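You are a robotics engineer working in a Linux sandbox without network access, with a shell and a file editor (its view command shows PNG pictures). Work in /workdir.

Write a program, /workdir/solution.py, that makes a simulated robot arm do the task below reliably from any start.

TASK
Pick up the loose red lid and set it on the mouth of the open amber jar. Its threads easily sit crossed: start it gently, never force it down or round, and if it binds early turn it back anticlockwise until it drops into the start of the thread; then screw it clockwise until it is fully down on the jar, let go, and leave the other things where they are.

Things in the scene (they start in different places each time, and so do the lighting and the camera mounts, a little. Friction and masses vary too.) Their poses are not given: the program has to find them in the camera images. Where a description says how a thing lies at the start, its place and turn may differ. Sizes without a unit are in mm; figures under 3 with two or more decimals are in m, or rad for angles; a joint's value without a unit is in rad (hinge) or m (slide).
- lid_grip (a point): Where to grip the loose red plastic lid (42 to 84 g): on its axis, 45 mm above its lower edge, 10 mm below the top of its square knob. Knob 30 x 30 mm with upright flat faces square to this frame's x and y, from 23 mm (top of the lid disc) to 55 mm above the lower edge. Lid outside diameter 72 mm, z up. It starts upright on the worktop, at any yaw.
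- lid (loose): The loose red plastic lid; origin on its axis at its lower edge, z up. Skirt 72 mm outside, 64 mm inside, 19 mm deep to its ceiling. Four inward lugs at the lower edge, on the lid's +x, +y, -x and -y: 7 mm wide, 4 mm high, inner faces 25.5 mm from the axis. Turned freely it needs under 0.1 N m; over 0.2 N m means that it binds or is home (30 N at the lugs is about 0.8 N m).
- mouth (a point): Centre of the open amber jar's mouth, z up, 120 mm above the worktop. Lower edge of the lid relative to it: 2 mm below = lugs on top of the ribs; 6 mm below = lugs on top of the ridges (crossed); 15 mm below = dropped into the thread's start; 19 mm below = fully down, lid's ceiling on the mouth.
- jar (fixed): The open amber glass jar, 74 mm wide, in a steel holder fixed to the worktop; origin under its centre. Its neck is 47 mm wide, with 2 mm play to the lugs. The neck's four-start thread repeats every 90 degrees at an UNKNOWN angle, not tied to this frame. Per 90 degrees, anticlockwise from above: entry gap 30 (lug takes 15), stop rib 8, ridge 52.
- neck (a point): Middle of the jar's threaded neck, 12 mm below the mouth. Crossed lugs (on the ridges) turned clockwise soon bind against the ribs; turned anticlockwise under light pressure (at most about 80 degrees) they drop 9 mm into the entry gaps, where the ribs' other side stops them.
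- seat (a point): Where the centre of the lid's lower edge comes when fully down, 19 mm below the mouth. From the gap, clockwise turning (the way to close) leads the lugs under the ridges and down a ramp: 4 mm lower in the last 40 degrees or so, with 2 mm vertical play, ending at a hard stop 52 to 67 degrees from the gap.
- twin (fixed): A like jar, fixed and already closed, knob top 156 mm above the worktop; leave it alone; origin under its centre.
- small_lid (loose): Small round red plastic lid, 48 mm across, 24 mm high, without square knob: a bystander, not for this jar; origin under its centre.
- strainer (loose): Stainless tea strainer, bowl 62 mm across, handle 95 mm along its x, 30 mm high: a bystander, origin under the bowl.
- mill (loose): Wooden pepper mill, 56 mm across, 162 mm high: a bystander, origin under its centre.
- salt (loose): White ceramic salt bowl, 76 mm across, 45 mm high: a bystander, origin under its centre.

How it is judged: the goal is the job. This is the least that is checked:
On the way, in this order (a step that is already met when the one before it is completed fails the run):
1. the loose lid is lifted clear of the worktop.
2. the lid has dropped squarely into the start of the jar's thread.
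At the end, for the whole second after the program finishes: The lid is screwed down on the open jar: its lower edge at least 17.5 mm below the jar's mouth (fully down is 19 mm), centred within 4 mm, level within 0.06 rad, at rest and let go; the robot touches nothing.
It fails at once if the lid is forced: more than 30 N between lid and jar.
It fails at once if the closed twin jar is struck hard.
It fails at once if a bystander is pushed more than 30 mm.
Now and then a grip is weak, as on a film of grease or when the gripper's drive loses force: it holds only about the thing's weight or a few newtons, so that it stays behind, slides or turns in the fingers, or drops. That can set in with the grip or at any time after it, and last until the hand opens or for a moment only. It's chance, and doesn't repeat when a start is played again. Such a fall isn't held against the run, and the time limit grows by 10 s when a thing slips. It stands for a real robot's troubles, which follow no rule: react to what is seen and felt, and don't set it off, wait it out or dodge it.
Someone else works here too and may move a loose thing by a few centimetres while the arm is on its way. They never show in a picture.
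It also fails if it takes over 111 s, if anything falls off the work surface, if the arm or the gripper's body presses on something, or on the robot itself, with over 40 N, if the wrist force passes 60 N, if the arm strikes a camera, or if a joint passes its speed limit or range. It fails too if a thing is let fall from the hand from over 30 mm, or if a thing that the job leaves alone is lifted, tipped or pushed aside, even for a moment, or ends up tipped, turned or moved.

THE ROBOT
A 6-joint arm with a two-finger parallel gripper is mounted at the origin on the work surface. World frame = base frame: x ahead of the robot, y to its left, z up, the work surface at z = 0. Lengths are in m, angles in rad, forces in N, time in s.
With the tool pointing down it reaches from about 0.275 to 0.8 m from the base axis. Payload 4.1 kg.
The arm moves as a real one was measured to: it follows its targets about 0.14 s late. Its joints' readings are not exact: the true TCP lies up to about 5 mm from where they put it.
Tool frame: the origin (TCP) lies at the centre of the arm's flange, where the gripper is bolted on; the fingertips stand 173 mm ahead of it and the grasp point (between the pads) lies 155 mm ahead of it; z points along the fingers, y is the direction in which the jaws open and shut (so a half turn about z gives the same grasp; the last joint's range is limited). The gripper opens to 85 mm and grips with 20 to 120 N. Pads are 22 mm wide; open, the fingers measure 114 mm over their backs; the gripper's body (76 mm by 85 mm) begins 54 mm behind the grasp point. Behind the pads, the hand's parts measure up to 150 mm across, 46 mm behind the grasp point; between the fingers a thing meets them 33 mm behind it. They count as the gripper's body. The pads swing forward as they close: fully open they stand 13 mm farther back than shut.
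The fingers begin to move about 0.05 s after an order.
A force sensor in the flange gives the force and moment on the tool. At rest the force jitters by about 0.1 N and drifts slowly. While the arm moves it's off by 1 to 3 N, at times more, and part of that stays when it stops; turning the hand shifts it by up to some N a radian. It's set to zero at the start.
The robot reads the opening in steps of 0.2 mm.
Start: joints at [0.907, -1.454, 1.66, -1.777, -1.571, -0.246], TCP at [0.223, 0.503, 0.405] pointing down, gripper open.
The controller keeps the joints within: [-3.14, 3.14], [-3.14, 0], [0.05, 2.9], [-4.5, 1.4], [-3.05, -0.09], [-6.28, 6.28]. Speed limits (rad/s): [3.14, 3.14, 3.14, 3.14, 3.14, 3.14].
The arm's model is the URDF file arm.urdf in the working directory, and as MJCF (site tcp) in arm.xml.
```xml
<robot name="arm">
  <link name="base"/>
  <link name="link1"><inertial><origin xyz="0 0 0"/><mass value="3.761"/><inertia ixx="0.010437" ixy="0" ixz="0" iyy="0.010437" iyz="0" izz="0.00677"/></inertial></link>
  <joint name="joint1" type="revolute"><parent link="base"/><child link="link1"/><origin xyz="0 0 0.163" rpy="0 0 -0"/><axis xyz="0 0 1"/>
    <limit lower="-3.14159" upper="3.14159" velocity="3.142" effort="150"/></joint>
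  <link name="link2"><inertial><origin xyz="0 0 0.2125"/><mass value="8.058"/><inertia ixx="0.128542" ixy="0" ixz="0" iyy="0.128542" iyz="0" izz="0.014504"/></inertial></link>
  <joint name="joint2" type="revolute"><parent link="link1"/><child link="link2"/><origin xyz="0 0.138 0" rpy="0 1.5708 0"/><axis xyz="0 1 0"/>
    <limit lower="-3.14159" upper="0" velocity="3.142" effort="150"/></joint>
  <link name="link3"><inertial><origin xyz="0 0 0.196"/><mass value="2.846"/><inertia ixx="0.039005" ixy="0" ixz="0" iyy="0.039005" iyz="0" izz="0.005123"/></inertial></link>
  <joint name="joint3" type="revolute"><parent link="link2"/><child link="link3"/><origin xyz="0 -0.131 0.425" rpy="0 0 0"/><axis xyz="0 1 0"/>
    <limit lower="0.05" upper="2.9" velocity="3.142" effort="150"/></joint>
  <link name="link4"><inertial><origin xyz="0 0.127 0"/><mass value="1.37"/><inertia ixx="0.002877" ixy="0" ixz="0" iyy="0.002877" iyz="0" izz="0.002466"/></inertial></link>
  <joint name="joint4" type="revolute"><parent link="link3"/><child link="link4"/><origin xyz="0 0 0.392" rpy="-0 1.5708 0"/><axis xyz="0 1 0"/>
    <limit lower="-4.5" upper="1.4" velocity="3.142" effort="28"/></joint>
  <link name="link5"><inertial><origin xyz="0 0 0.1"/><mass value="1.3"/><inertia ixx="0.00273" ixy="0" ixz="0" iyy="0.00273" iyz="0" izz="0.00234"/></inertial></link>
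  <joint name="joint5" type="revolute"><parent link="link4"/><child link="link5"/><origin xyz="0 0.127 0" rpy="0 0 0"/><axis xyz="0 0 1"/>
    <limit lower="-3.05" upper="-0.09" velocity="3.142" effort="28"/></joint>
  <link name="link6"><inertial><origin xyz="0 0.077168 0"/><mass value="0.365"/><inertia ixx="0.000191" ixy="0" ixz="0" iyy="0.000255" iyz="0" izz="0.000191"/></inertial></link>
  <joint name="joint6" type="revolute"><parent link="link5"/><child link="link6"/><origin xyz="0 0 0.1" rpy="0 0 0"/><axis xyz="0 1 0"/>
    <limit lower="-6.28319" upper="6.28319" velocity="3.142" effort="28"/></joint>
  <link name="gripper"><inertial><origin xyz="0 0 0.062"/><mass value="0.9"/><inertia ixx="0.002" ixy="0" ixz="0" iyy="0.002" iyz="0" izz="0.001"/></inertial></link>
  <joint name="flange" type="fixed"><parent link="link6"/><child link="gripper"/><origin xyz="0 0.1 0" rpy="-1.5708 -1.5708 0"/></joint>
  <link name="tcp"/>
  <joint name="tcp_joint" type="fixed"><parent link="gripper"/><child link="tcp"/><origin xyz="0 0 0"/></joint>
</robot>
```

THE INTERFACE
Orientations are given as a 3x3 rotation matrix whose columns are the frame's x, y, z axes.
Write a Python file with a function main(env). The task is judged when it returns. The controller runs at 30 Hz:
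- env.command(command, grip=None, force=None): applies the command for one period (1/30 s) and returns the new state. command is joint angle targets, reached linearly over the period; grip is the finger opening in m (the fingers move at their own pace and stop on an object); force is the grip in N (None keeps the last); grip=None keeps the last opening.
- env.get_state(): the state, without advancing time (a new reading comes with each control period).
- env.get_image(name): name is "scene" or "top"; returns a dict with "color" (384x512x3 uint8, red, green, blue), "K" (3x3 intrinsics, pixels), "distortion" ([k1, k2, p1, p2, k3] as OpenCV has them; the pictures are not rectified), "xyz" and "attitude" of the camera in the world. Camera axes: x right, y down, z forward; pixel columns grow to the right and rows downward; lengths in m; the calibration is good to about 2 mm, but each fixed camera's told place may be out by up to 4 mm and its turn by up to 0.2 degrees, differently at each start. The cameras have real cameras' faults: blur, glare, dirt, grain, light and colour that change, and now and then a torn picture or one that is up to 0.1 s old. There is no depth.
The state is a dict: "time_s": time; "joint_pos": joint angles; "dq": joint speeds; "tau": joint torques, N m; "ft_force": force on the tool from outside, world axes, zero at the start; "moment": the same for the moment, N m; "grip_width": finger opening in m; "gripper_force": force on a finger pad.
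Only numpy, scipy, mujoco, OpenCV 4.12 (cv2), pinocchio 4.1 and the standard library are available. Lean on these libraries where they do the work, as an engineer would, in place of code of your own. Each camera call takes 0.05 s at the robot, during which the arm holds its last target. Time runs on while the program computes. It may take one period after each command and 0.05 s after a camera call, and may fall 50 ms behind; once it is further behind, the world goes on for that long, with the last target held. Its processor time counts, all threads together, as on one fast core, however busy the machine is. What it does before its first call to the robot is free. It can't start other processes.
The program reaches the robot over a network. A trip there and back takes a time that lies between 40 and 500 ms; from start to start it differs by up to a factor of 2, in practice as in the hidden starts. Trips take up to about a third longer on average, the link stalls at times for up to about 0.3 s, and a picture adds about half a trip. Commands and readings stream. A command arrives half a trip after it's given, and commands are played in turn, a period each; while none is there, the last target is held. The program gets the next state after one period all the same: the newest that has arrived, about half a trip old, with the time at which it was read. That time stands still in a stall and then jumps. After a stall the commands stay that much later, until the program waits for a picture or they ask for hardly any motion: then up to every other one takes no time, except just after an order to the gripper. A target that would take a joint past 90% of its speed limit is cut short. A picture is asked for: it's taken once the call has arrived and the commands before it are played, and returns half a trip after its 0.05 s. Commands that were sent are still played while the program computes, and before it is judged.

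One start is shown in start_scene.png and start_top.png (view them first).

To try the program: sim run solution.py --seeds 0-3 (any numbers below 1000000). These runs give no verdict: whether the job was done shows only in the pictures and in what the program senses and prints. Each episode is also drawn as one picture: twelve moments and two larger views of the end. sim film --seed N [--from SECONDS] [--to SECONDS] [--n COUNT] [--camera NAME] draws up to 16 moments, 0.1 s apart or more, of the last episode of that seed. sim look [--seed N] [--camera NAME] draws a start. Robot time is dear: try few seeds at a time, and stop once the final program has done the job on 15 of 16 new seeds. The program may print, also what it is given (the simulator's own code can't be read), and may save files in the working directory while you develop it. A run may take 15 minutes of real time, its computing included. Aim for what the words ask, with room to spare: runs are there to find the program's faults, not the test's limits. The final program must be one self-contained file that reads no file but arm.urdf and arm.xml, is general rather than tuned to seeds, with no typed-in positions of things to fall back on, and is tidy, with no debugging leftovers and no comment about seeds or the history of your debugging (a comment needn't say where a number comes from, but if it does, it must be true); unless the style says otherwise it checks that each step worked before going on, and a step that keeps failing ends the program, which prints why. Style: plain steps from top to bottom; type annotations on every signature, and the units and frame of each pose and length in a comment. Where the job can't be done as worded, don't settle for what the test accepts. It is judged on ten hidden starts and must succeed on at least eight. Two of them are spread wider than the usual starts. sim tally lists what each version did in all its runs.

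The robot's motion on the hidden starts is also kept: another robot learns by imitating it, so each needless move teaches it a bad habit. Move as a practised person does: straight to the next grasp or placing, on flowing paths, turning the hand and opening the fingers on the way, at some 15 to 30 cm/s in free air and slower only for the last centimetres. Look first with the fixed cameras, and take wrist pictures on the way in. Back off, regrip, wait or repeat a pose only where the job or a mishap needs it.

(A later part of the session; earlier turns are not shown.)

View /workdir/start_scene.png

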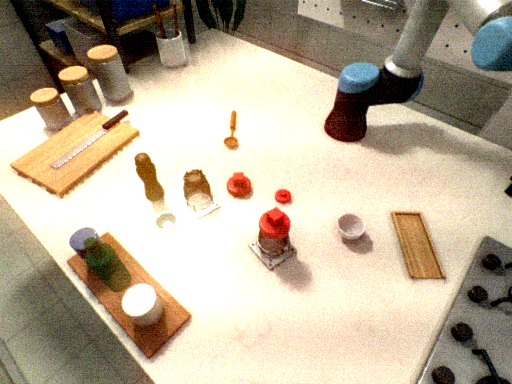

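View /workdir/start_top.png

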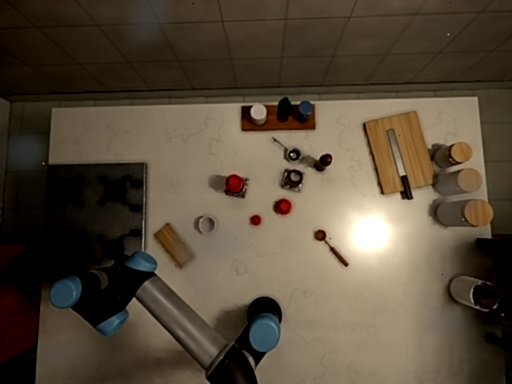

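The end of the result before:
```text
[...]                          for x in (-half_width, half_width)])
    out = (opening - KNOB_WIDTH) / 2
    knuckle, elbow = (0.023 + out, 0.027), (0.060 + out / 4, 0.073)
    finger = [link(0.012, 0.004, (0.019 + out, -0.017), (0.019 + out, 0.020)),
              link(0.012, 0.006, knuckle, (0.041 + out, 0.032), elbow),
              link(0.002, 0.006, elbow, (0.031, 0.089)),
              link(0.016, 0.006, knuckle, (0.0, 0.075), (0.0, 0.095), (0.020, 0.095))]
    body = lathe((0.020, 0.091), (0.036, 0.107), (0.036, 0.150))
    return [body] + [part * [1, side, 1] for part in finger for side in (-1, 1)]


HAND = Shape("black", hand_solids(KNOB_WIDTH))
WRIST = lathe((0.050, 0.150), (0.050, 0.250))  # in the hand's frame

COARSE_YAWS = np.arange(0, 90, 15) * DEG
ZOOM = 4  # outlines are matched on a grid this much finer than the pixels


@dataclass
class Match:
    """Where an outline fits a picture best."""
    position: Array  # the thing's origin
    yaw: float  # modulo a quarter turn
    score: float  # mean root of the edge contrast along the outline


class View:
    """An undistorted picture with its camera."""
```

```bash
cd /workdir; sed -n '140,$p' solution.py | head -330; awk 'length>100{print FILENAME": "FNR": "length}' solution.py
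```

```bash
cd /workdir; sed -n '470,$p' solution.py
```

```text

    def __init__(self, camera: dict[str, Any]) -> None:
        color = camera["color"].astype(np.float32)
        maps = cv2.initUndistortRectifyMap(camera["K"], camera["distortion"], None, camera["K"],
                                           color.shape[1::-1], cv2.CV_32FC1)
        color = cv2.remap(color, *maps, cv2.INTER_CUBIC, borderMode=cv2.BORDER_REPLICATE)
        # The bright but unclipped pixels are mostly worktop, which gives the light's colour.
        sample = color[::4, ::4].reshape(-1, 3)
        sample = sample[sample.max(axis=1) < 250]
        sample = sample[sample.min(axis=1) >= np.median(sample.min(axis=1))] + 1.0
        white = np.median(sample / sample.mean(axis=1, keepdims=True), axis=0)
        red, green, blue = cv2.split(np.minimum(color / white, 255 / white.max()))
        self.channels = {"red": red - 1.5 * green + 0.5 * blue,
                         "dark": -(color[..., 1] + color[..., 2]) / 2,
                         "black": -color[..., 0]}  # dark even next to the red lid
        self.color = color
        self.centre = camera["xyz"]
        self.matrix = camera["K"] @ camera["attitude"].T
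        self.hidden = np.zeros(red.shape, np.float32)  # 1 where the edges are another thing's

    def project(self, points: Array) -> Array:
        """Pixels (column, row) of world points."""
        rays = (points - self.centre) @ self.matrix.T
        return rays[..., :2] / rays[..., 2:]

    def on_plane(self, pixel: Array, z: float) -> Array:
        """The world point at height z that shows at this pixel."""
        ray = np.linalg.solve(self.matrix, [*pixel, 1.0])
        return self.centre + ray * (z - self.centre[2]) / ray[2]

    def hide(self, solids: Sequence[Array]) -> None:
        """Ignore the edges of these convex solids (world corner points) and whatever they cover."""
        for solid in solids:
            hull = cv2.convexHull(self.project(solid).round().astype(np.int32))
            cv2.fillConvexPoly(self.hidden, hull, 1.0)
            cv2.polylines(self.hidden, [hull], True, 1.0, 3)

    def contrast(self, shape: Shape, places: Array) -> Array:
        """Rough evidence for the shape standing at each of many places."""
        def sample(points: Array) -> Array:
            pixels = self.project(places[:, None] + points).astype(np.float32)
            return cv2.remap(self.channels[shape.channel], pixels, None, cv2.INTER_LINEAR,
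                             borderMode=cv2.BORDER_REPLICATE)
        inside, around = sample(shape.inside), sample(shape.around)
        step = inside.mean(axis=1) - 0.5 * inside.std(axis=1) - around.mean(axis=1)
        return np.sqrt(step.clip(0))

    def edge_sources(self, channel: str, corner: Array, size: Array) -> Array:
        """Divergence of a zoomed window's edges: summed over a region, the contrast at its rim."""
        patch = magnify(self.channels[channel], corner, size)
        hidden = magnify(self.hidden, corner, size)
        gy, gx = np.gradient(cv2.GaussianBlur(patch, (0, 0), ZOOM / 2) * ZOOM)
        weight = (1 - hidden.clip(0, 1)) / (gx * gx + gy * gy + 9) ** 0.25
        return -(np.gradient(gx * weight, axis=1) + np.gradient(gy * weight, axis=0))

    def silhouette(self, solids: Sequence[Array], corner: Array, size: Array) -> Array:
        """Mask of convex solids (world corner points) in a zoomed window."""
        mask = np.zeros(size[::-1], np.float32)
        for solid in solids:
            points = ((self.project(solid) - corner) * ZOOM * 16).round().astype(np.int32)
            cv2.fillConvexPoly(mask, cv2.convexHull(points), 1.0, shift=4)
        return mask

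    def match(self, shape: Shape, guess: Array, yaws: Sequence[float], reach: int,
              sharp: bool = True) -> Match:
        """Fit the shape's outline within `reach` pixels of `guess`, keeping its height.

        Colour edges tell things apart but are blurred; `sharp` adds the brightness edges.
        """
        corners = np.vstack(shape.solids) + guess
        pixels = self.project(corners)
        corner = pixels.min(axis=0) - 2
        size = ((pixels.max(axis=0) + 2 - corner) * ZOOM).astype(int)
        sources = sum(self.edge_sources(channel, corner - reach, size + 2 * reach * ZOOM)
                      for channel in {shape.channel, "dark" if sharp else shape.channel})
        middle = corners.mean(axis=0)
        fits = []
        for yaw in yaws:
            mask = self.silhouette(placed(shape.solids, guess, yaw), corner, size)
            _, flux, _, shift = cv2.minMaxLoc(cv2.matchTemplate(sources, mask, cv2.TM_CCORR))
            found = self.on_plane(self.project(middle) + np.array(shift) / ZOOM - reach, middle[2])
            fits.append(Match(guess + found - middle, yaw, flux / np.sqrt(4 * np.pi * mask.sum())))
        return max(fits, key=lambda fit: fit.score)

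    def shows_upright(self, lid: Match) -> bool:
        """Whether the red patch there has the outline of the whole lid, standing upright."""
        lid = self.match(LID, lid.position, [lid.yaw], 3)
        corner, size = self.project(lid.position + 0.025 * UP) - 28, np.full(2, 56 * ZOOM)
        model = self.silhouette(placed(LID.solids, lid.position, lid.yaw), corner, size)
        near = cv2.dilate(model, np.ones((6 * ZOOM + 1,) * 2, np.uint8)) > 0
        near &= magnify(self.hidden, corner, size) < 0.5
        red, model = magnify(self.channels["red"], corner, size)[near], model[near] > 0
        if not model.any():
            return False
        patch = red > max(0.35 * np.percentile(red[model], 80), 8.0)
        return (patch & model).sum() > 0.74 * (patch | model).sum()

    def fit_knob(self, lid: Array) -> tuple[Array, float]:
        """Refined origin and yaw of a lid seen at `lid`, from painting each face its best colour."""
        span = 28  # pixels
        left, top = (self.project(lid + 0.035 * UP) - span / 2).round().astype(int)
        window = np.s_[top:top + span, left:left + span]
        corner, size = np.array([left, top]) - (ZOOM - 1) / (2 * ZOOM), np.full(2, span * ZOOM)
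        ramps = np.mgrid[:span, :span].reshape(2, -1) / span - 0.5

        def cover(mask: Array) -> Array:
            pixels = cv2.resize(mask, (span, span), interpolation=cv2.INTER_AREA)
            return cv2.GaussianBlur(pixels, (0, 0), 0.8).ravel()

        near_knob = self.silhouette([lathe((0.026, 0.020), (0.027, 0.058)) + lid], corner, size)
        weight = (cover(near_knob) * (1 - self.hidden[window].ravel()))[:, None]
        seen = self.color[window].reshape(-1, 3) * weight

        def misfit(pose: Array) -> Array:
            origin = at_height(pose, lid[2])
            low, high, disc, skirt = placed(LID_FACES, origin, pose[2])
            sides = [np.array([low[i - 1], low[i], high[i - 1], high[i]]) for i in range(4)]
            sides = [side for side in sides
                     if at_height(side.mean(axis=0) - origin, 0.0) @ (self.centre - side[0]) > 0]
            rest, layers = np.ones(size, np.float32), []
            for face in [high, *sides, disc, skirt]:  # front to back
                mask = self.silhouette([face], corner, size) * rest
                rest -= mask
                layers.append(cover(mask))
            layers = np.array([*layers, cover(rest), *(layers[-2] * ramps)]).T * weight
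            colors = np.linalg.solve(layers.T @ layers + 0.01 * np.eye(layers.shape[1]),
                                     layers.T @ seen)
            return (seen - layers @ colors).ravel()

        steps = np.array([0.001, 0.001, 4 * DEG])  # wide enough to span the rendering's grid

        def slopes(pose: Array) -> Array:
            return np.array([misfit(pose + step) - misfit(pose - step)
                             for step in np.diag(steps)]).T / (2 * steps)

        best = min((least_squares(misfit, [lid[0], lid[1], yaw], slopes, x_scale=steps, max_nfev=4,
                                  bounds=([*lid[:2] - 0.006, -np.inf], [*lid[:2] + 0.006, np.inf]))
                    for yaw in np.array([15, 45, 75]) * DEG), key=lambda fit: fit.cost)
        return at_height(best.x, lid[2]), best.x[2] % QUARTER


def magnify(image: Array, corner: Array, size: Array) -> Array:
    """A zoomed window of `size` (columns, rows) whose top left is at pixel `corner` of the image."""
    return cv2.warpAffine(image, np.c_[np.eye(2) / ZOOM, corner], size.tolist(),
                          flags=cv2.INTER_CUBIC | cv2.WARP_INVERSE_MAP,
                          borderMode=cv2.BORDER_REPLICATE)


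def placed(solids: Sequence[Array], position: Array, yaw: float) -> list[Array]:
    """The solids' corner points in the world, for a thing at this position and yaw."""
    turn = rot_z(yaw)
    return [solid @ turn.T + position for solid in solids]


def search(views: Sequence[View], shape: Shape, z: float, taken: Sequence[Array] = (),
           near: Optional[Array] = None) -> Match:
    """Find the shape within the arm's reach, away from the places `taken`, perhaps `near` one."""
    x, y = np.meshgrid(np.arange(0.10, 0.82, 0.008), np.arange(-0.60, 0.60, 0.008))
    places = np.stack([x, y, np.full(x.shape, z)], axis=-1)
    allowed = (np.hypot(x, y) > 0.25) & (np.hypot(x, y) < 0.82)
    for other in taken:
        allowed &= np.hypot(x - other[0], y - other[1]) > 0.06
    if near is not None:
        allowed &= np.hypot(x - near[0], y - near[1]) < 0.08
    contrasts = np.array([view.contrast(shape, places[allowed]) for view in views])
    evidence = np.full(x.shape, -1.0)
    evidence[allowed] = contrasts.sum(axis=0) + contrasts.min(axis=0)
    peaks = allowed & (evidence == maximum_filter(evidence, 9))
    candidates = []
    for place in places[peaks][np.argsort(-evidence[peaks])[:5]]:
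        fits = [view.match(shape, place, [0.0], 4, sharp=False) for view in views]
        scores = np.array([fit.score for fit in fits])
        candidates.append(Match(blend(fits), 0.0, (scores.sum() + scores.min()) / (len(fits) + 1)))
    return max(candidates, key=lambda candidate: candidate.score)


def blend(fits: Sequence[Match]) -> Array:
    """Mean position of several fits of one thing, the clearer ones counting more."""
    return np.average([fit.position for fit in fits], axis=0,
                      weights=[max(fit.score, 0.01) ** 2 for fit in fits])


def measure_lid(views: Sequence[View], rough: Array) -> Match:
    """Refine the place of a lid standing at about `rough`, and find its knob's yaw."""
    fits = [view.match(LID, rough, COARSE_YAWS, 3) for view in views]
    votes = 0j
    for view, fit in zip(views, fits):
        fit.position, fit.yaw = view.fit_knob(fit.position)
        sharpness = max(fit.score, 0.01) / np.linalg.norm(view.centre - rough) ** 1.5
        votes += sharpness ** 2 * np.exp(4j * fit.yaw)
    return Match(blend(fits), np.angle(votes) / 4, max(fit.score for fit in fits))


# ---------------------------------------------------------------------------------------------
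# Moving: the hand always points down, so its pose is the grasp point and the yaw of the tool's x.
# ---------------------------------------------------------------------------------------------

PERIOD = 1 / 30
GRASP_AHEAD = 0.155  # from the flange to the grasp point
# The sensor's moments are about a point 0.1 behind the flange; from there to a held lid's lugs:
LUG_LEVER = 0.100 + GRASP_AHEAD + GRIP_HEIGHT
# Turning the hand shifts the sensor's zero. Changes of force (N/rad) and moment (N m/rad) up to
# these rates are put down to that; a contact builds up tens of times faster.
SENSOR_DRIFT = np.array([20.0, 20.0, 10.0, 0.7, 0.7, 0.45])
TRAVEL_SPEED = 0.28  # m/s
TURN_SPEED = 70 * DEG  # rad/s
GRIP_FORCE = 20.0
PAD_WIDTH = 0.022
OPEN = 0.060  # finger opening for reaching round the knob
CAGED = 0.034  # finger opening that turns the knob but lets the lid float
PLAY = 9.5 * DEG  # how far the caging hand turns from square before it drives the knob


class Arm:
    """The robot: the pose last commanded and the newest readings, which are some 0.35 s behind."""

    def __init__(self, env: Any) -> None:
        self.env = env
        self.model = mujoco.MjModel.from_xml_path("arm.xml")
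        self.data = mujoco.MjData(self.model)
        self.zero = np.zeros(6)  # force and moment that count as no load
        self.opening = OPEN
        state = env.get_state()
        self.joints = np.array(state["joint_pos"])
        self.point, attitude = self.forward(self.joints)
        self.yaw = self.read_yaw = np.arctan2(attitude[1, 0], attitude[0, 0])
        self.read(state)

    def forward(self, joints: Array) -> tuple[Array, Array]:
        """The grasp point and the tool's rotation matrix at these joint angles."""
        self.data.qpos[:] = joints
        mujoco.mj_kinematics(self.model, self.data)
        attitude = self.data.site("tcp").xmat.reshape(3, 3).copy()
        return self.data.site("tcp").xpos + GRASP_AHEAD * attitude[:, 2], attitude

    def read(self, state: dict[str, Any]) -> None:
        """Take in a state; force and moment are on the tool, in world axes."""
        self.read_point, attitude = self.forward(state["joint_pos"])
        turned = wrap(np.arctan2(attitude[1, 0], attitude[0, 0]) - self.read_yaw, 2 * np.pi)
        self.read_yaw += turned
        load = np.r_[state["ft_force"], state["moment"]]
        drift = SENSOR_DRIFT * abs(turned)
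        self.zero = self.zero + np.clip(load - self.zero, -drift, drift)
        self.force, self.moment = np.split(load - self.zero, 2)
        self.width = state["grip_width"]
        self.squeeze = state["gripper_force"]

    def send(self, point: Array, yaw: float) -> None:
        """Command a nearby pose for one period."""
        wanted = rot_z(yaw) @ np.diag([1.0, -1.0, -1.0])
        jacobian = np.zeros((6, 6))
        for _ in range(2):
            reached, attitude = self.forward(self.joints)
            error = np.r_[point - reached, Rotation.from_matrix(wanted @ attitude.T).as_rotvec()]
            mujoco.mj_comPos(self.model, self.data)
            mujoco.mj_jac(self.model, self.data, jacobian[:3], jacobian[3:], reached,
                          self.model.body("gripper").id)
            self.joints = self.joints + np.linalg.solve(jacobian, error)
        self.point, self.yaw = np.array(point), yaw
        self.read(self.env.command(self.joints, self.opening, GRIP_FORCE))

    def hold(self, seconds: float, until: Callable[[], bool] = lambda: False) -> bool:
        """Stay put for this long at most; returns whether `until` came true."""
        for _ in range(round(seconds / PERIOD)):
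            if until():
                return True
            self.send(self.point, self.yaw)
        return until()

    def settle(self) -> None:
        """Wait for the readings to catch up with the commands."""
        self.hold(1.5, lambda: np.linalg.norm(self.read_point - self.point) < 0.0004)

    def mean_load(self, seconds: float) -> Array:
        """Force and moment, averaged while staying put."""
        loads = []
        for _ in range(round(seconds / PERIOD)):
            self.send(self.point, self.yaw)
            loads.append(np.r_[self.force, self.moment])
        return np.mean(loads, axis=0)

    def tare(self, seconds: float = 0.1) -> None:
        """Count the present load as none."""
        self.zero = self.zero + self.mean_load(seconds)

    def glide(self, legs: Sequence[tuple[Array, float]], yaw: Optional[float] = None,
              turning_legs: slice = slice(None),
              proceed: Callable[[], bool] = lambda: True) -> bool:
        """Flow through (point, speed) legs with rounded corners, turning to `yaw` on the way.

        Brakes and returns False if `proceed` stops being true.
        """
        turn = 0.0 if yaw is None else yaw - self.yaw
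        points = np.array([self.point] + [point for point, _ in legs])
        durations = np.linalg.norm(np.diff(points, axis=0), axis=1) / [speed for _, speed in legs]
        durations += 1e-6
        shares = np.zeros(len(legs))
        shares[turning_legs] = durations[turning_legs] / durations[turning_legs].sum()
        durations = np.maximum(durations, shares * abs(turn) / TURN_SPEED)
        knots = np.c_[points, self.yaw + turn * np.r_[0, np.cumsum(shares)]]
        times = np.arange(PERIOD, durations.sum() + PERIOD, PERIOD)
        path = np.array([np.interp(times, np.r_[0, np.cumsum(durations)], k) for k in knots.T]).T
        window = np.hanning(16)[1:-1]  # smooths the start, the corners and the stop
        path = np.pad(np.vstack([knots[0], path]), ((len(window) - 2, len(window) - 1), (0, 0)),
                      mode="edge")
        step, completed = len(window), True
        while step <= len(path):
            pose = window @ path[step - len(window):step] / window.sum()
            self.send(pose[:3], pose[3])
            if completed and not proceed():
                completed = False
                path = np.pad(path[:step], ((0, len(window) - 1), (0, 0)), mode="edge")
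            step += 1
        return completed

    def holds_knob(self) -> bool:
        """Whether the fingers stand the knob's width apart."""
        return -0.003 < self.width - KNOB_WIDTH < 0.004

    def knob_skew(self) -> float:
        """How far the held knob is turned, either way; friction can keep it from coming square."""
        return np.arctan(max(self.width - KNOB_WIDTH + 0.0004, 0.0) / PAD_WIDTH)

    def grips_firmly(self) -> bool:
        """Whether the fingers are on the knob with most of the force asked for."""
        return self.holds_knob() and self.squeeze > GRIP_FORCE / 2

    def give_way(self, tolerated: float) -> Array:
        """One period's level step along a sideways push on the lid of over `tolerated` N."""
        push = np.array([-self.moment[1], self.moment[0], 0.0]) / LUG_LEVER  # steadier than force
solution.py: 238: 101
solution.py: 282: 101
solution.py: 578: 101
solution.py: 655: 101
solution.py: 888: 102
```

```text
        size = np.linalg.norm(push)
        speed = np.clip(0.0015 * (size - tolerated), 0.0, 0.0025)
        return push / max(size, 1e-6) * speed * PERIOD

    def look(self, camera: str) -> View:
        """Take a picture."""
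        return View(self.env.get_image(camera))


@dataclass
class Obstacle:
    """An upright cylinder that the hand must keep clear of."""
    centre: Array
    radius: float
    top: float


def safe_height(point: Array, obstacles: Sequence[Obstacle], carrying: bool) -> float:
    """The lowest height at which the grasp point may pass over this place."""
    hanging = GRIP_HEIGHT if carrying else 0.018  # the lid's edge or the fingertips
    tops = [o.top for o in obstacles if np.linalg.norm((point - o.centre)[:2]) < o.radius + 0.075]
    return max([KNOB_TOP] + tops) + hanging + 0.025


def route(start: Array, goal: Array, obstacles: Sequence[Obstacle],
          carrying: bool) -> list[tuple[Array, float]]:
    """Legs of the shortest path from `start` to `goal` over the things in between."""
    along = np.linspace(0, 1, 41)
    line = start + along[:, None] * (goal - start)
    heights = [safe_height(point, obstacles, carrying) for point in line]
    outline = np.vstack([np.c_[along, np.maximum(heights, line[:, 2])], [[0, -1], [1, -1]]])
    corners = sorted(i for i in ConvexHull(outline).vertices if i < len(along))
    points = [at_height(line[i], outline[i, 1]) for i in corners] + [goal]
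    return [(point, TRAVEL_SPEED) for point in points]


# ---------------------------------------------------------------------------------------------
# The steps of the job.
# ---------------------------------------------------------------------------------------------

HOVER_Z = 0.135  # grasp point for the last look at the lid; the fingers do not yet hide it
# Outlines look slightly shrunken, and the held lid is fixed mainly by its near edge, the jar by its
# far one. So the lid seems this many pixels higher in the picture, relative to the jar, than it is.
OUTLINE_BIAS = 1.3


@dataclass
class Scene:
    """What the first look found."""
    jar: Array  # the open jar's origin as the scene camera sees it, with that camera's small error
    gap_yaw: float  # lid yaw at which the lugs are over the middle of the entry gaps
    twin: Match  # the twin's lid
    obstacles: list[Obstacle]
    camera: Array  # where the scene camera is
    camera_error: Array  # add to what the scene camera alone sees, to agree with both cameras

    def look(self, arm: Arm, camera: str) -> View:
        """Take a picture in which the edges of the two jars are ignored."""
        return self.mask(arm.look(camera))

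    def mask(self, view: View) -> View:
        """The view with the two jars hidden."""
        view = copy.copy(view)
        view.hidden = view.hidden.copy()
        view.hide(placed(JAR.solids, self.jar, self.gap_yaw)
                  + placed(JAR.solids, at_height(self.twin.position, 0.0), 0.0)
                  + placed(LID.solids, self.twin.position, self.twin.yaw))
        return view

    def facing_camera(self, yaw: float) -> float:
        """The hand yaw nearest `yaw` with the lugs over the gaps and a finger toward the camera."""
        toward = self.camera - self.jar
        facing = np.arctan2(toward[1], toward[0]) + QUARTER
        facing += wrap(self.gap_yaw - facing, QUARTER)
        return yaw + wrap(facing - yaw, np.pi)


def camera_gap(views: Sequence[View], landmarks: Sequence[tuple[Shape, Match]]) -> Array:
    """Where the top camera puts a thing, less where the scene camera puts it."""
    pairs = [[view.match(shape, rough.position, [rough.yaw], 3) for view in views]
             for shape, rough in landmarks]
    return np.average([top.position - side.position for side, top in pairs], axis=0,
                      weights=[max(min(side.score, top.score), 0.01) ** 2 for side, top in pairs])


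def survey(arm: Arm) -> tuple[Scene, Match]:
    """Find the jars, the thread's angle, the mill and the loose lid with both cameras."""
    thread_yaws = np.arange(0, 90, 6) * DEG
    for _ in range(4):
        views = [arm.look("scene"), arm.look("top")]
        twin = search(views, LID, SEAT_Z)
        twin.yaw = views[0].match(LID, twin.position, COARSE_YAWS, 3).yaw
        rough = search(views, JAR, 0.0, [twin.position])
        side, top = (view.match(JAR, rough.position, thread_yaws, 3) for view in views)
        jar = views[0].match(JAR, side.position, side.yaw + np.arange(-6, 7, 1.5) * DEG, 1)
        scene = Scene(jar.position, jar.yaw, twin,
                      [Obstacle(twin.position, 0.037, SEAT_Z + KNOB_TOP),
                       Obstacle(rough.position, 0.037, MOUTH_Z)],
                      views[0].centre, blend([side, top]) - jar.position)
        views, plain = [scene.mask(view) for view in views], views[0]
        lid = search(views, LID, 0.0, [twin.position, rough.position])
        if min(twin.score, lid.score) < 1.2 or rough.score < 3.2:
            continue
        lid = measure_lid(views, lid.position)
        mill = search(views, MILL, 0.0, [twin.position, rough.position, lid.position])
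        scene.obstacles.append(Obstacle(mill.position, 0.035, 0.162))
        # Glare can wash out the glass in the scene camera; then the top camera knows better.
        gap = camera_gap(views, [(LID, lid), (MILL, mill)])
        if np.linalg.norm(top.position - gap - jar.position) > 0.005 and top.score > 1.1 * jar.score:
            scene.jar, scene.camera_error = top.position - gap, gap / 2
            scene.gap_yaw = plain.match(JAR, scene.jar, thread_yaws, 1).yaw
        return scene, lid
    raise StepFailed("the cameras do not show both jars and the loose lid")


def grasp_yaw(arm: Arm, scene: Scene, lid: Match, margin: float) -> float:
    """The hand yaw square to the knob that keeps `margin` from tall things and turns the least."""
    def cost(yaw: float) -> float:
        # Seen from above, the open hand lies within 0.02 of this line.
        spine = lid.position + np.outer(np.linspace(-0.055, 0.055, 7), rot_z(yaw)[:, 1])
        room = min(np.linalg.norm((spine - o.centre)[:, :2], axis=1).min() - o.radius - 0.02
                   for o in scene.obstacles)
        turning = abs(yaw - arm.yaw) + 0.7 * abs(scene.facing_camera(yaw) - yaw)
        return turning + 300 * max(0.0, margin - room)
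    nearest = arm.yaw + wrap(lid.yaw - arm.yaw, QUARTER)
    return min(nearest + QUARTER * np.arange(-1, 2), key=cost)


def in_plain_view(scene: Scene, lid: Array) -> bool:
    """Whether no tall thing stands between the scene camera and the middle of a lid at `lid`."""
    sight = np.linspace(lid + 0.02 * UP, scene.camera, 100)
    return not any(((np.linalg.norm((sight - o.centre)[:, :2], axis=1) < o.radius + 0.010)
                    & (sight[:, 2] < o.top)).any() for o in scene.obstacles)


def approach_lid(arm: Arm, scene: Scene, lid: Match, lost: bool) -> Match:
    """Bring the open hand above the lid and see it afresh, as it may have moved meanwhile."""
    arm.opening = OPEN
    taken = [scene.twin.position, scene.jar]
    yaw = arm.yaw if lost else grasp_yaw(arm, scene, lid, 0.020)
    if not lost and in_plain_view(scene, lid.position):
        arm.glide(route(arm.point, at_height(lid.position, HOVER_Z), scene.obstacles, False), yaw)
        view = scene.look(arm, "scene")
        view.hide(placed(hand_solids(OPEN), arm.point, arm.yaw))
        rough = search([view], LID, 0.0, taken, near=lid.position)
        seen = measure_lid([view], rough.position)
        seen.position = seen.position + scene.camera_error
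        if rough.score > 1.8 and seen.score > 0.55 * lid.score:
            unmoved = (np.linalg.norm(seen.position - lid.position) < 0.004
                       and abs(wrap(seen.yaw - lid.yaw, QUARTER)) < 8 * DEG)
            return lid if unmoved else seen
    # A little clockwise of the lid, the arm leaves it in view of the top camera as well.
    for attempt in range(3):
        aside = rot_z(-0.17 - 0.15 * (attempt + lost)) @ lid.position
        aside[2] = max(HOVER_Z, safe_height(aside, scene.obstacles, False), lost * arm.point[2])
        arm.glide(route(arm.point, aside, scene.obstacles, False), yaw)
        views = [scene.look(arm, "scene"), scene.look(arm, "top")]
        views[0].hide(placed(hand_solids(OPEN), arm.point, arm.yaw))
        seen = measure_lid(views, search(views, LID, 0.0, taken).position)
        # After a fall it may lie tipped over, which shows best from the side.
        judges = views[:1] if lost and in_plain_view(scene, seen.position) else views
        if any(view.shows_upright(seen) for view in judges):
            return seen
    raise StepFailed("the lid is not to be seen standing upright on the worktop")


def grip_lid(arm: Arm, scene: Scene, lid: Match) -> bool:
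    """Go down round the knob and close on it; returns whether it is held firmly."""
    above = at_height(lid.position, 0.100)
    yaw = grasp_yaw(arm, scene, lid, 0.006)
    if abs(yaw - arm.yaw) > QUARTER / 2:  # a large turn is made over the top of the tall things
        above[2] = safe_height(above, scene.obstacles, False)
    close_by = np.linalg.norm((above - arm.point)[:2]) < 0.05
    legs = [(above, 0.2)] if close_by else route(arm.point, above, scene.obstacles, False)
    legs += [(at_height(above, GRIP_HEIGHT + 0.012), 0.16), (at_height(above, GRIP_HEIGHT), 0.07)]
    resting = arm.force[2]
    if not arm.glide(legs, yaw, slice(0, -2), lambda: arm.force[2] - resting < 12):
        return False
    arm.opening = 0.0
    arm.hold(1.5, lambda: arm.width < KNOB_WIDTH or arm.squeeze > GRIP_FORCE / 2)
    arm.hold(0.1)
    return arm.hold(0.3, arm.grips_firmly)


def carry_to_jar(arm: Arm, scene: Scene) -> bool:
    """Carry the lid to where the scene camera sees it just beyond the jar; False if it slips out."""
    lid_z = MOUTH_Z + 0.045
    far_rim = at_height(scene.jar, MOUTH_Z)
    away = at_height(far_rim - scene.camera, 0.0)
    away /= np.linalg.norm(away)
    far_rim += 0.036 * away
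    sight = scene.camera - far_rim
    near_edge = far_rim + sight * (lid_z - MOUTH_Z) / sight[2]
    goal = near_edge + LID_RADIUS * away + GRIP_HEIGHT * UP
    legs = route(arm.point, goal, scene.obstacles, True)
    # Err toward the ridges: from there the gap is a short turn back, from the ribs a long one.
    yaw = scene.facing_camera(arm.yaw) - max(1.0 * DEG, arm.knob_skew() - 2 * DEG)
    return arm.glide(legs, yaw, slice(1, None), arm.holds_knob)


@dataclass
class Hold:
    """How the lid sits in the fingers, and where the hand has to take it."""
    offset: Array  # level step from the hand's axis to the lid's
    slid: float  # how far the lid hangs below where it was gripped
    jar: Array  # the jar's origin in the arm's own reckoning


def sight_held_lid(arm: Arm, scene: Scene) -> Optional[Hold]:
    """See the hand and its lid beside the jar, so that the camera's and the arm's errors cancel.

    Returns None if the lid has dropped out.
    """
    arm.hold(0.2)  # the arm trails its commands
    for _ in range(3):
        view = scene.look(arm, "scene")
        view.hide([WRIST + arm.point])
        hand = view.match(HAND, arm.point, [arm.yaw], 6, sharp=False)
        view.hide(placed(HAND.solids, hand.position, arm.yaw))
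        gripped = hand.position - GRIP_HEIGHT * UP
        lid = view.match(LID, gripped, [arm.yaw], 8)
        if hand.score < 2 or lid.score < 3.8 or not arm.holds_knob():
            arm.hold(0.2)
            if not arm.holds_knob():
                return None
            continue
        # Between flat pads the lid can only be displaced along them: sideways or down.
        along = rot_z(arm.yaw)[:, 0]
        pixel = view.project(lid.position)
        per_mm = view.project(gripped + 0.001 * np.array([along, -UP])) - view.project(gripped)
        aside, slid = 0.001 * np.linalg.solve(per_mm.T, pixel - view.project(gripped))
        slid = slid - 0.001 if slid > 0.005 else 0.0  # less than that cannot be told from none
        lower = view.project(lid.position - 0.001 * UP) - pixel
        pixel = pixel + OUTLINE_BIAS * lower / np.linalg.norm(lower)
        to_go = scene.jar - view.on_plane(pixel, gripped[2] - slid)
        return Hold(aside * along, slid, at_height(arm.point + aside * along + to_go, 0.0))
    raise StepFailed("the lid is not to be seen hanging upright in the fingers")


def fetch_lid(arm: Arm, scene: Scene, lid: Match, lost: bool) -> Hold:
    """Pick the lid up and bring it beside the jar's mouth, starting over if it gets away."""
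    for _ in range(5):
        lid = approach_lid(arm, scene, lid, lost)
        lost = False
        if not grip_lid(arm, scene, lid):
            print("The fingers did not close firmly on the knob; trying again.")
            arm.opening = OPEN
            arm.hold(0.2)
            continue
        hold = sight_held_lid(arm, scene) if carry_to_jar(arm, scene) else None
        if hold is not None:
            return hold
        print("The lid slipped out of the fingers; picking it up again.")
        lost = np.linalg.norm((arm.point - lid.position)[:2]) > 0.09
        if lost:
            lid = Match(at_height(arm.point, 0.0), lid.yaw, lid.score)
    raise StepFailed("the lid could not be picked up and carried")


def press_down(arm: Arm, z: float) -> bool:
    """Lower the grasp point to height z, giving way sideways; False if something is in the way.

    The arm is stiff and the readings late, so the command never leads the reading by more than the
    distance that makes about 15 N.
    """
    lead = 0.004 * (arm.point[0] ** 2 + arm.point[1] ** 2)  # the arm is softer farther out
    resistance = 0.0
    for _ in range(round(30 / PERIOD)):
        resistance += 0.3 * (arm.force[2] - resistance)
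        to_go = arm.read_point[2] - z
        if resistance > (2.0 if to_go > 0.004 else 4.5):  # near the end the lugs may rub the neck
            return False
        if to_go < 0.0007:
            return True
        lowest = min(arm.point[2], max(arm.read_point[2] - lead, z, arm.point[2] - 0.005 * PERIOD))
        arm.send(at_height(arm.point + arm.give_way(0.3), lowest), arm.yaw)
    raise StepFailed("the arm does not follow its commands")


def start_lid(arm: Arm, hold: Hold) -> bool:
    """Set the lid on the jar; returns whether its lugs are known to be in the entry gaps."""
    lid_to_hand = (GRIP_HEIGHT + hold.slid) * UP - hold.offset
    clear = hold.jar + (MOUTH_Z + 0.0015 + 0.3 * hold.slid) * UP + lid_to_hand
    legs = [(clear + 0.020 * UP, 0.16), (clear + 0.006 * UP, 0.08), (clear, 0.03)]
    if not arm.glide(legs, proceed=arm.holds_knob):
        return False
    arm.settle()
    arm.tare()
    tries_left = 6
    for _ in range(12):
        if not arm.holds_knob():
            break
        if press_down(arm, ENTERED_Z + lid_to_hand[2]):
            return arm.grips_firmly() and hold.slid == 0.0
        arm.hold(0.3)
        load = arm.mean_load(0.25)
        if load[2] < 1.5:  # it only rubbed in passing
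            continue
        lid_z = arm.read_point[2] - lid_to_hand[2]
        if tries_left == 0 or lid_z < RIDGE_Z + 0.001:
            break
        tries_left -= 1
        arm.glide([(at_height(arm.point, clear[2] - 0.001), 0.02)])
        arm.settle()
        load -= arm.mean_load(0.2)
        arm.tare()
        # A lid that is off centre touches on the side toward which it has to go. Under a small
        # load the sideways force is too noisy to be taken out of the moment in full.
        lever = LUG_LEVER * min(load[2] / 8, 1.0)
        touch = np.array([-load[4] - lever * load[0], load[3] - lever * load[1], 0.0])
        touch = touch / max(load[2], 1.0) - hold.offset
        if np.linalg.norm(touch) < 0.010:
            print("The lugs stand on the ribs; trying a little further clockwise.")
            arm.glide([(arm.point, 0.02)], arm.yaw - 15 * DEG)
        else:
            print("The lid touched the neck off centre; moving it over.")
            shift = 0.0035 if lid_z > MOUTH_Z - 0.001 else 0.0023  # on the rim it is farther out
            arm.glide([(arm.point + shift * touch / np.linalg.norm(touch), 0.02)])
    return False


def cage_knob(arm: Arm, axis: Array) -> None:
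    """Ease the grip, so that the lid rests on the jar by its own weight; centre on its `axis`."""
    arm.opening = CAGED
    arm.hold(0.1)
    arm.glide([(at_height(axis, arm.point[2]), 0.05)])


def renew_cage(arm: Arm, sense: int) -> None:
    """Open the fingers, turn back to where they are square to the knob again, and close them in."""
    print("The fingers are giving way; taking a new hold.")
    arm.opening = OPEN
    arm.glide([(arm.point, 0.1)], arm.read_yaw - sense * 1.5 * PLAY)
    arm.settle()
    arm.opening = CAGED
    arm.hold(1.5, lambda: arm.width < CAGED + 0.001)


def turn_to_stop(arm: Arm, sense: int, free: float, limit: float) -> Optional[float]:
    """Turn the caged lid (+1 anticlockwise, -1 clockwise) until it binds with 0.2 N m.

    The first `free` rad go briskly. After that the command leads the reading only by the angle that
    makes about 0.35 N m. Returns the angle turned, or None if nothing stopped it within `limit`.
    """
    stiffness = 0.23 / DEG  # N m/rad, of the knob against the pads
    start, rate, felt = arm.yaw, 0.0, 0
    for _ in range(round(45 / PERIOD)):
        torque = max(-sense * arm.moment[2], 0.0)
        commanded, reached = sense * (arm.yaw - start), sense * (arm.read_yaw - start)
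        felt = felt + 1 if torque > 0.2 else 0
        if felt >= 2:
            arm.send(arm.point, arm.read_yaw - sense * 0.5 * DEG)
            return reached
        if reached > limit:
            return None
        if arm.width > CAGED + 0.0015:
            renew_cage(arm, sense)
            free = min(free, reached - PLAY)
            continue
        allowed = reached + (0.37 - torque) / stiffness
        if torque < 0.12:
            allowed = max(allowed, free, commanded)
        rate = min(rate + 4.0 * PERIOD, TURN_SPEED, 5 * DEG + 5 * max(free - commanded, 0.0))
        arm.send(arm.point + arm.give_way(1.0),
                 start + sense * min(commanded + rate * PERIOD, allowed))
    raise StepFailed("the arm does not follow its commands")


def screw_home(arm: Arm, entered: bool, skew: float) -> bool:
    """Screw the caged lid down to the hard stop, turning it back whenever it is not in the thread.

    `skew` is how far the knob may stand from square to the hand.
    """
    free_back = PLAY - 2 * DEG - skew
    for _ in range(3):
        if entered:  # anywhere in the gaps, the stop is at least 52 degrees away
            start, least = arm.yaw, PLAY - skew + 50 * DEG
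        else:
            # Back under its own weight until it drops in and the ribs stop it, 67 degrees from the
            # stop. Then gently forward until the lugs are surely under the ridges.
            print("The lid is not in the thread; turning it back.")
            if turn_to_stop(arm, +1, free_back, 110 * DEG) is None:
                return False
            start, least = arm.yaw, 2 * PLAY + 63 * DEG
            arm.glide([(arm.point, 0.1)], start - PLAY)
            press_down(arm, ENTERED_Z + GRIP_HEIGHT)
            if turn_to_stop(arm, -1, PLAY + 8 * DEG, PLAY + 19 * DEG) is not None:
                free_back = start - arm.yaw - 8 * DEG
                continue
        if turn_to_stop(arm, -1, least - (start - arm.yaw), 100 * DEG) is None:
            return False
        if start - arm.yaw > least - 3 * DEG:
            return True
        entered, free_back = False, start - arm.yaw - 8 * DEG
    return False


def let_go(arm: Arm) -> None:
    """Open the fingers and rise clear of the lid."""
    arm.opening = OPEN
    arm.hold(0.1)
    arm.glide([(at_height(arm.point, MOUTH_Z + 0.135), 0.22)])


def lid_on_jar(arm: Arm, scene: Scene) -> Optional[Match]:
    """The lid on the jar as the scene camera sees it, taken to be on the jar's axis; or None."""
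    for _ in range(2):
        view = arm.look("scene")
        view.hide(placed(hand_solids(OPEN), arm.point, arm.yaw))
        lid = view.match(LID, at_height(scene.jar, SEAT_Z), COARSE_YAWS, 8, sharp=False)
        if lid.score > 1.8:
            sight = scene.camera - lid.position
            share = (scene.jar - lid.position)[:2] @ sight[:2] / (sight[:2] @ sight[:2])
            return Match(lid.position + share * sight, view.fit_knob(lid.position)[1], lid.score)
    return None


def looks_down(scene: Scene, lid: Match) -> bool:
    """Whether the lid is seen at the seat, allowing for its play on the neck, which mimics height."""
    sight = scene.camera - lid.position
    steepness = sight[2] / np.linalg.norm(sight[:2])
    return lid.position[2] - SEAT_Z < 0.003 + 0.0035 * steepness


def return_to_knob(arm: Arm, jar: Array, lid: Match) -> None:
    """Go back down round the knob of a lid that is on the jar, and cage it there."""
    arm.glide([(at_height(jar, MOUTH_Z + KNOB_TOP + 0.040), 0.2),
               (at_height(jar, MOUTH_Z + GRIP_HEIGHT), 0.1)],
              arm.yaw + wrap(lid.yaw - arm.yaw, QUARTER), slice(0, 1))
    arm.settle()
    arm.tare()
    press_down(arm, RIDGE_Z + GRIP_HEIGHT)
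    arm.opening = CAGED
    arm.hold(1.5, lambda: arm.width < CAGED + 0.001)


def close_jar(arm: Arm) -> None:
    """Look, fetch the lid, start it, screw it home, let go and check; redo what did not work."""
    scene, lid = survey(arm)
    on_jar, lost = None, False
    for _ in range(3):
        first_try = on_jar is None
        if first_try:
            hold = fetch_lid(arm, scene, lid, lost)
            entered = start_lid(arm, hold)
            axis, home = hold.jar, False
            if arm.holds_knob():
                axis, skew = at_height(arm.point + hold.offset, 0.0), arm.knob_skew()
                scene.jar = scene.jar + axis - hold.jar  # what touch has added to sight
                cage_knob(arm, axis)
                home = screw_home(arm, entered, skew)
        else:
            return_to_knob(arm, axis, on_jar)
            home = screw_home(arm, False, 5 * DEG)
        let_go(arm)
        on_jar = lid_on_jar(arm, scene)
        if home and on_jar is not None and looks_down(scene, on_jar):
            print("The lid is screwed down.")
            return
        if home and (on_jar is None or not first_try):
            print("The lid was felt to run home, but the camera could not confirm it.")
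            return
        print("The lid is not down on the jar; going back to it.")
        lid, lost = Match(scene.jar, lid.yaw, lid.score), True
    raise StepFailed("the lid would not go down on the jar")


def main(env: Any) -> None:
    """Entry point."""
    try:
        close_jar(Arm(env))
    except StepFailed as failure:
        print(f"Stopped: {failure}.")
```

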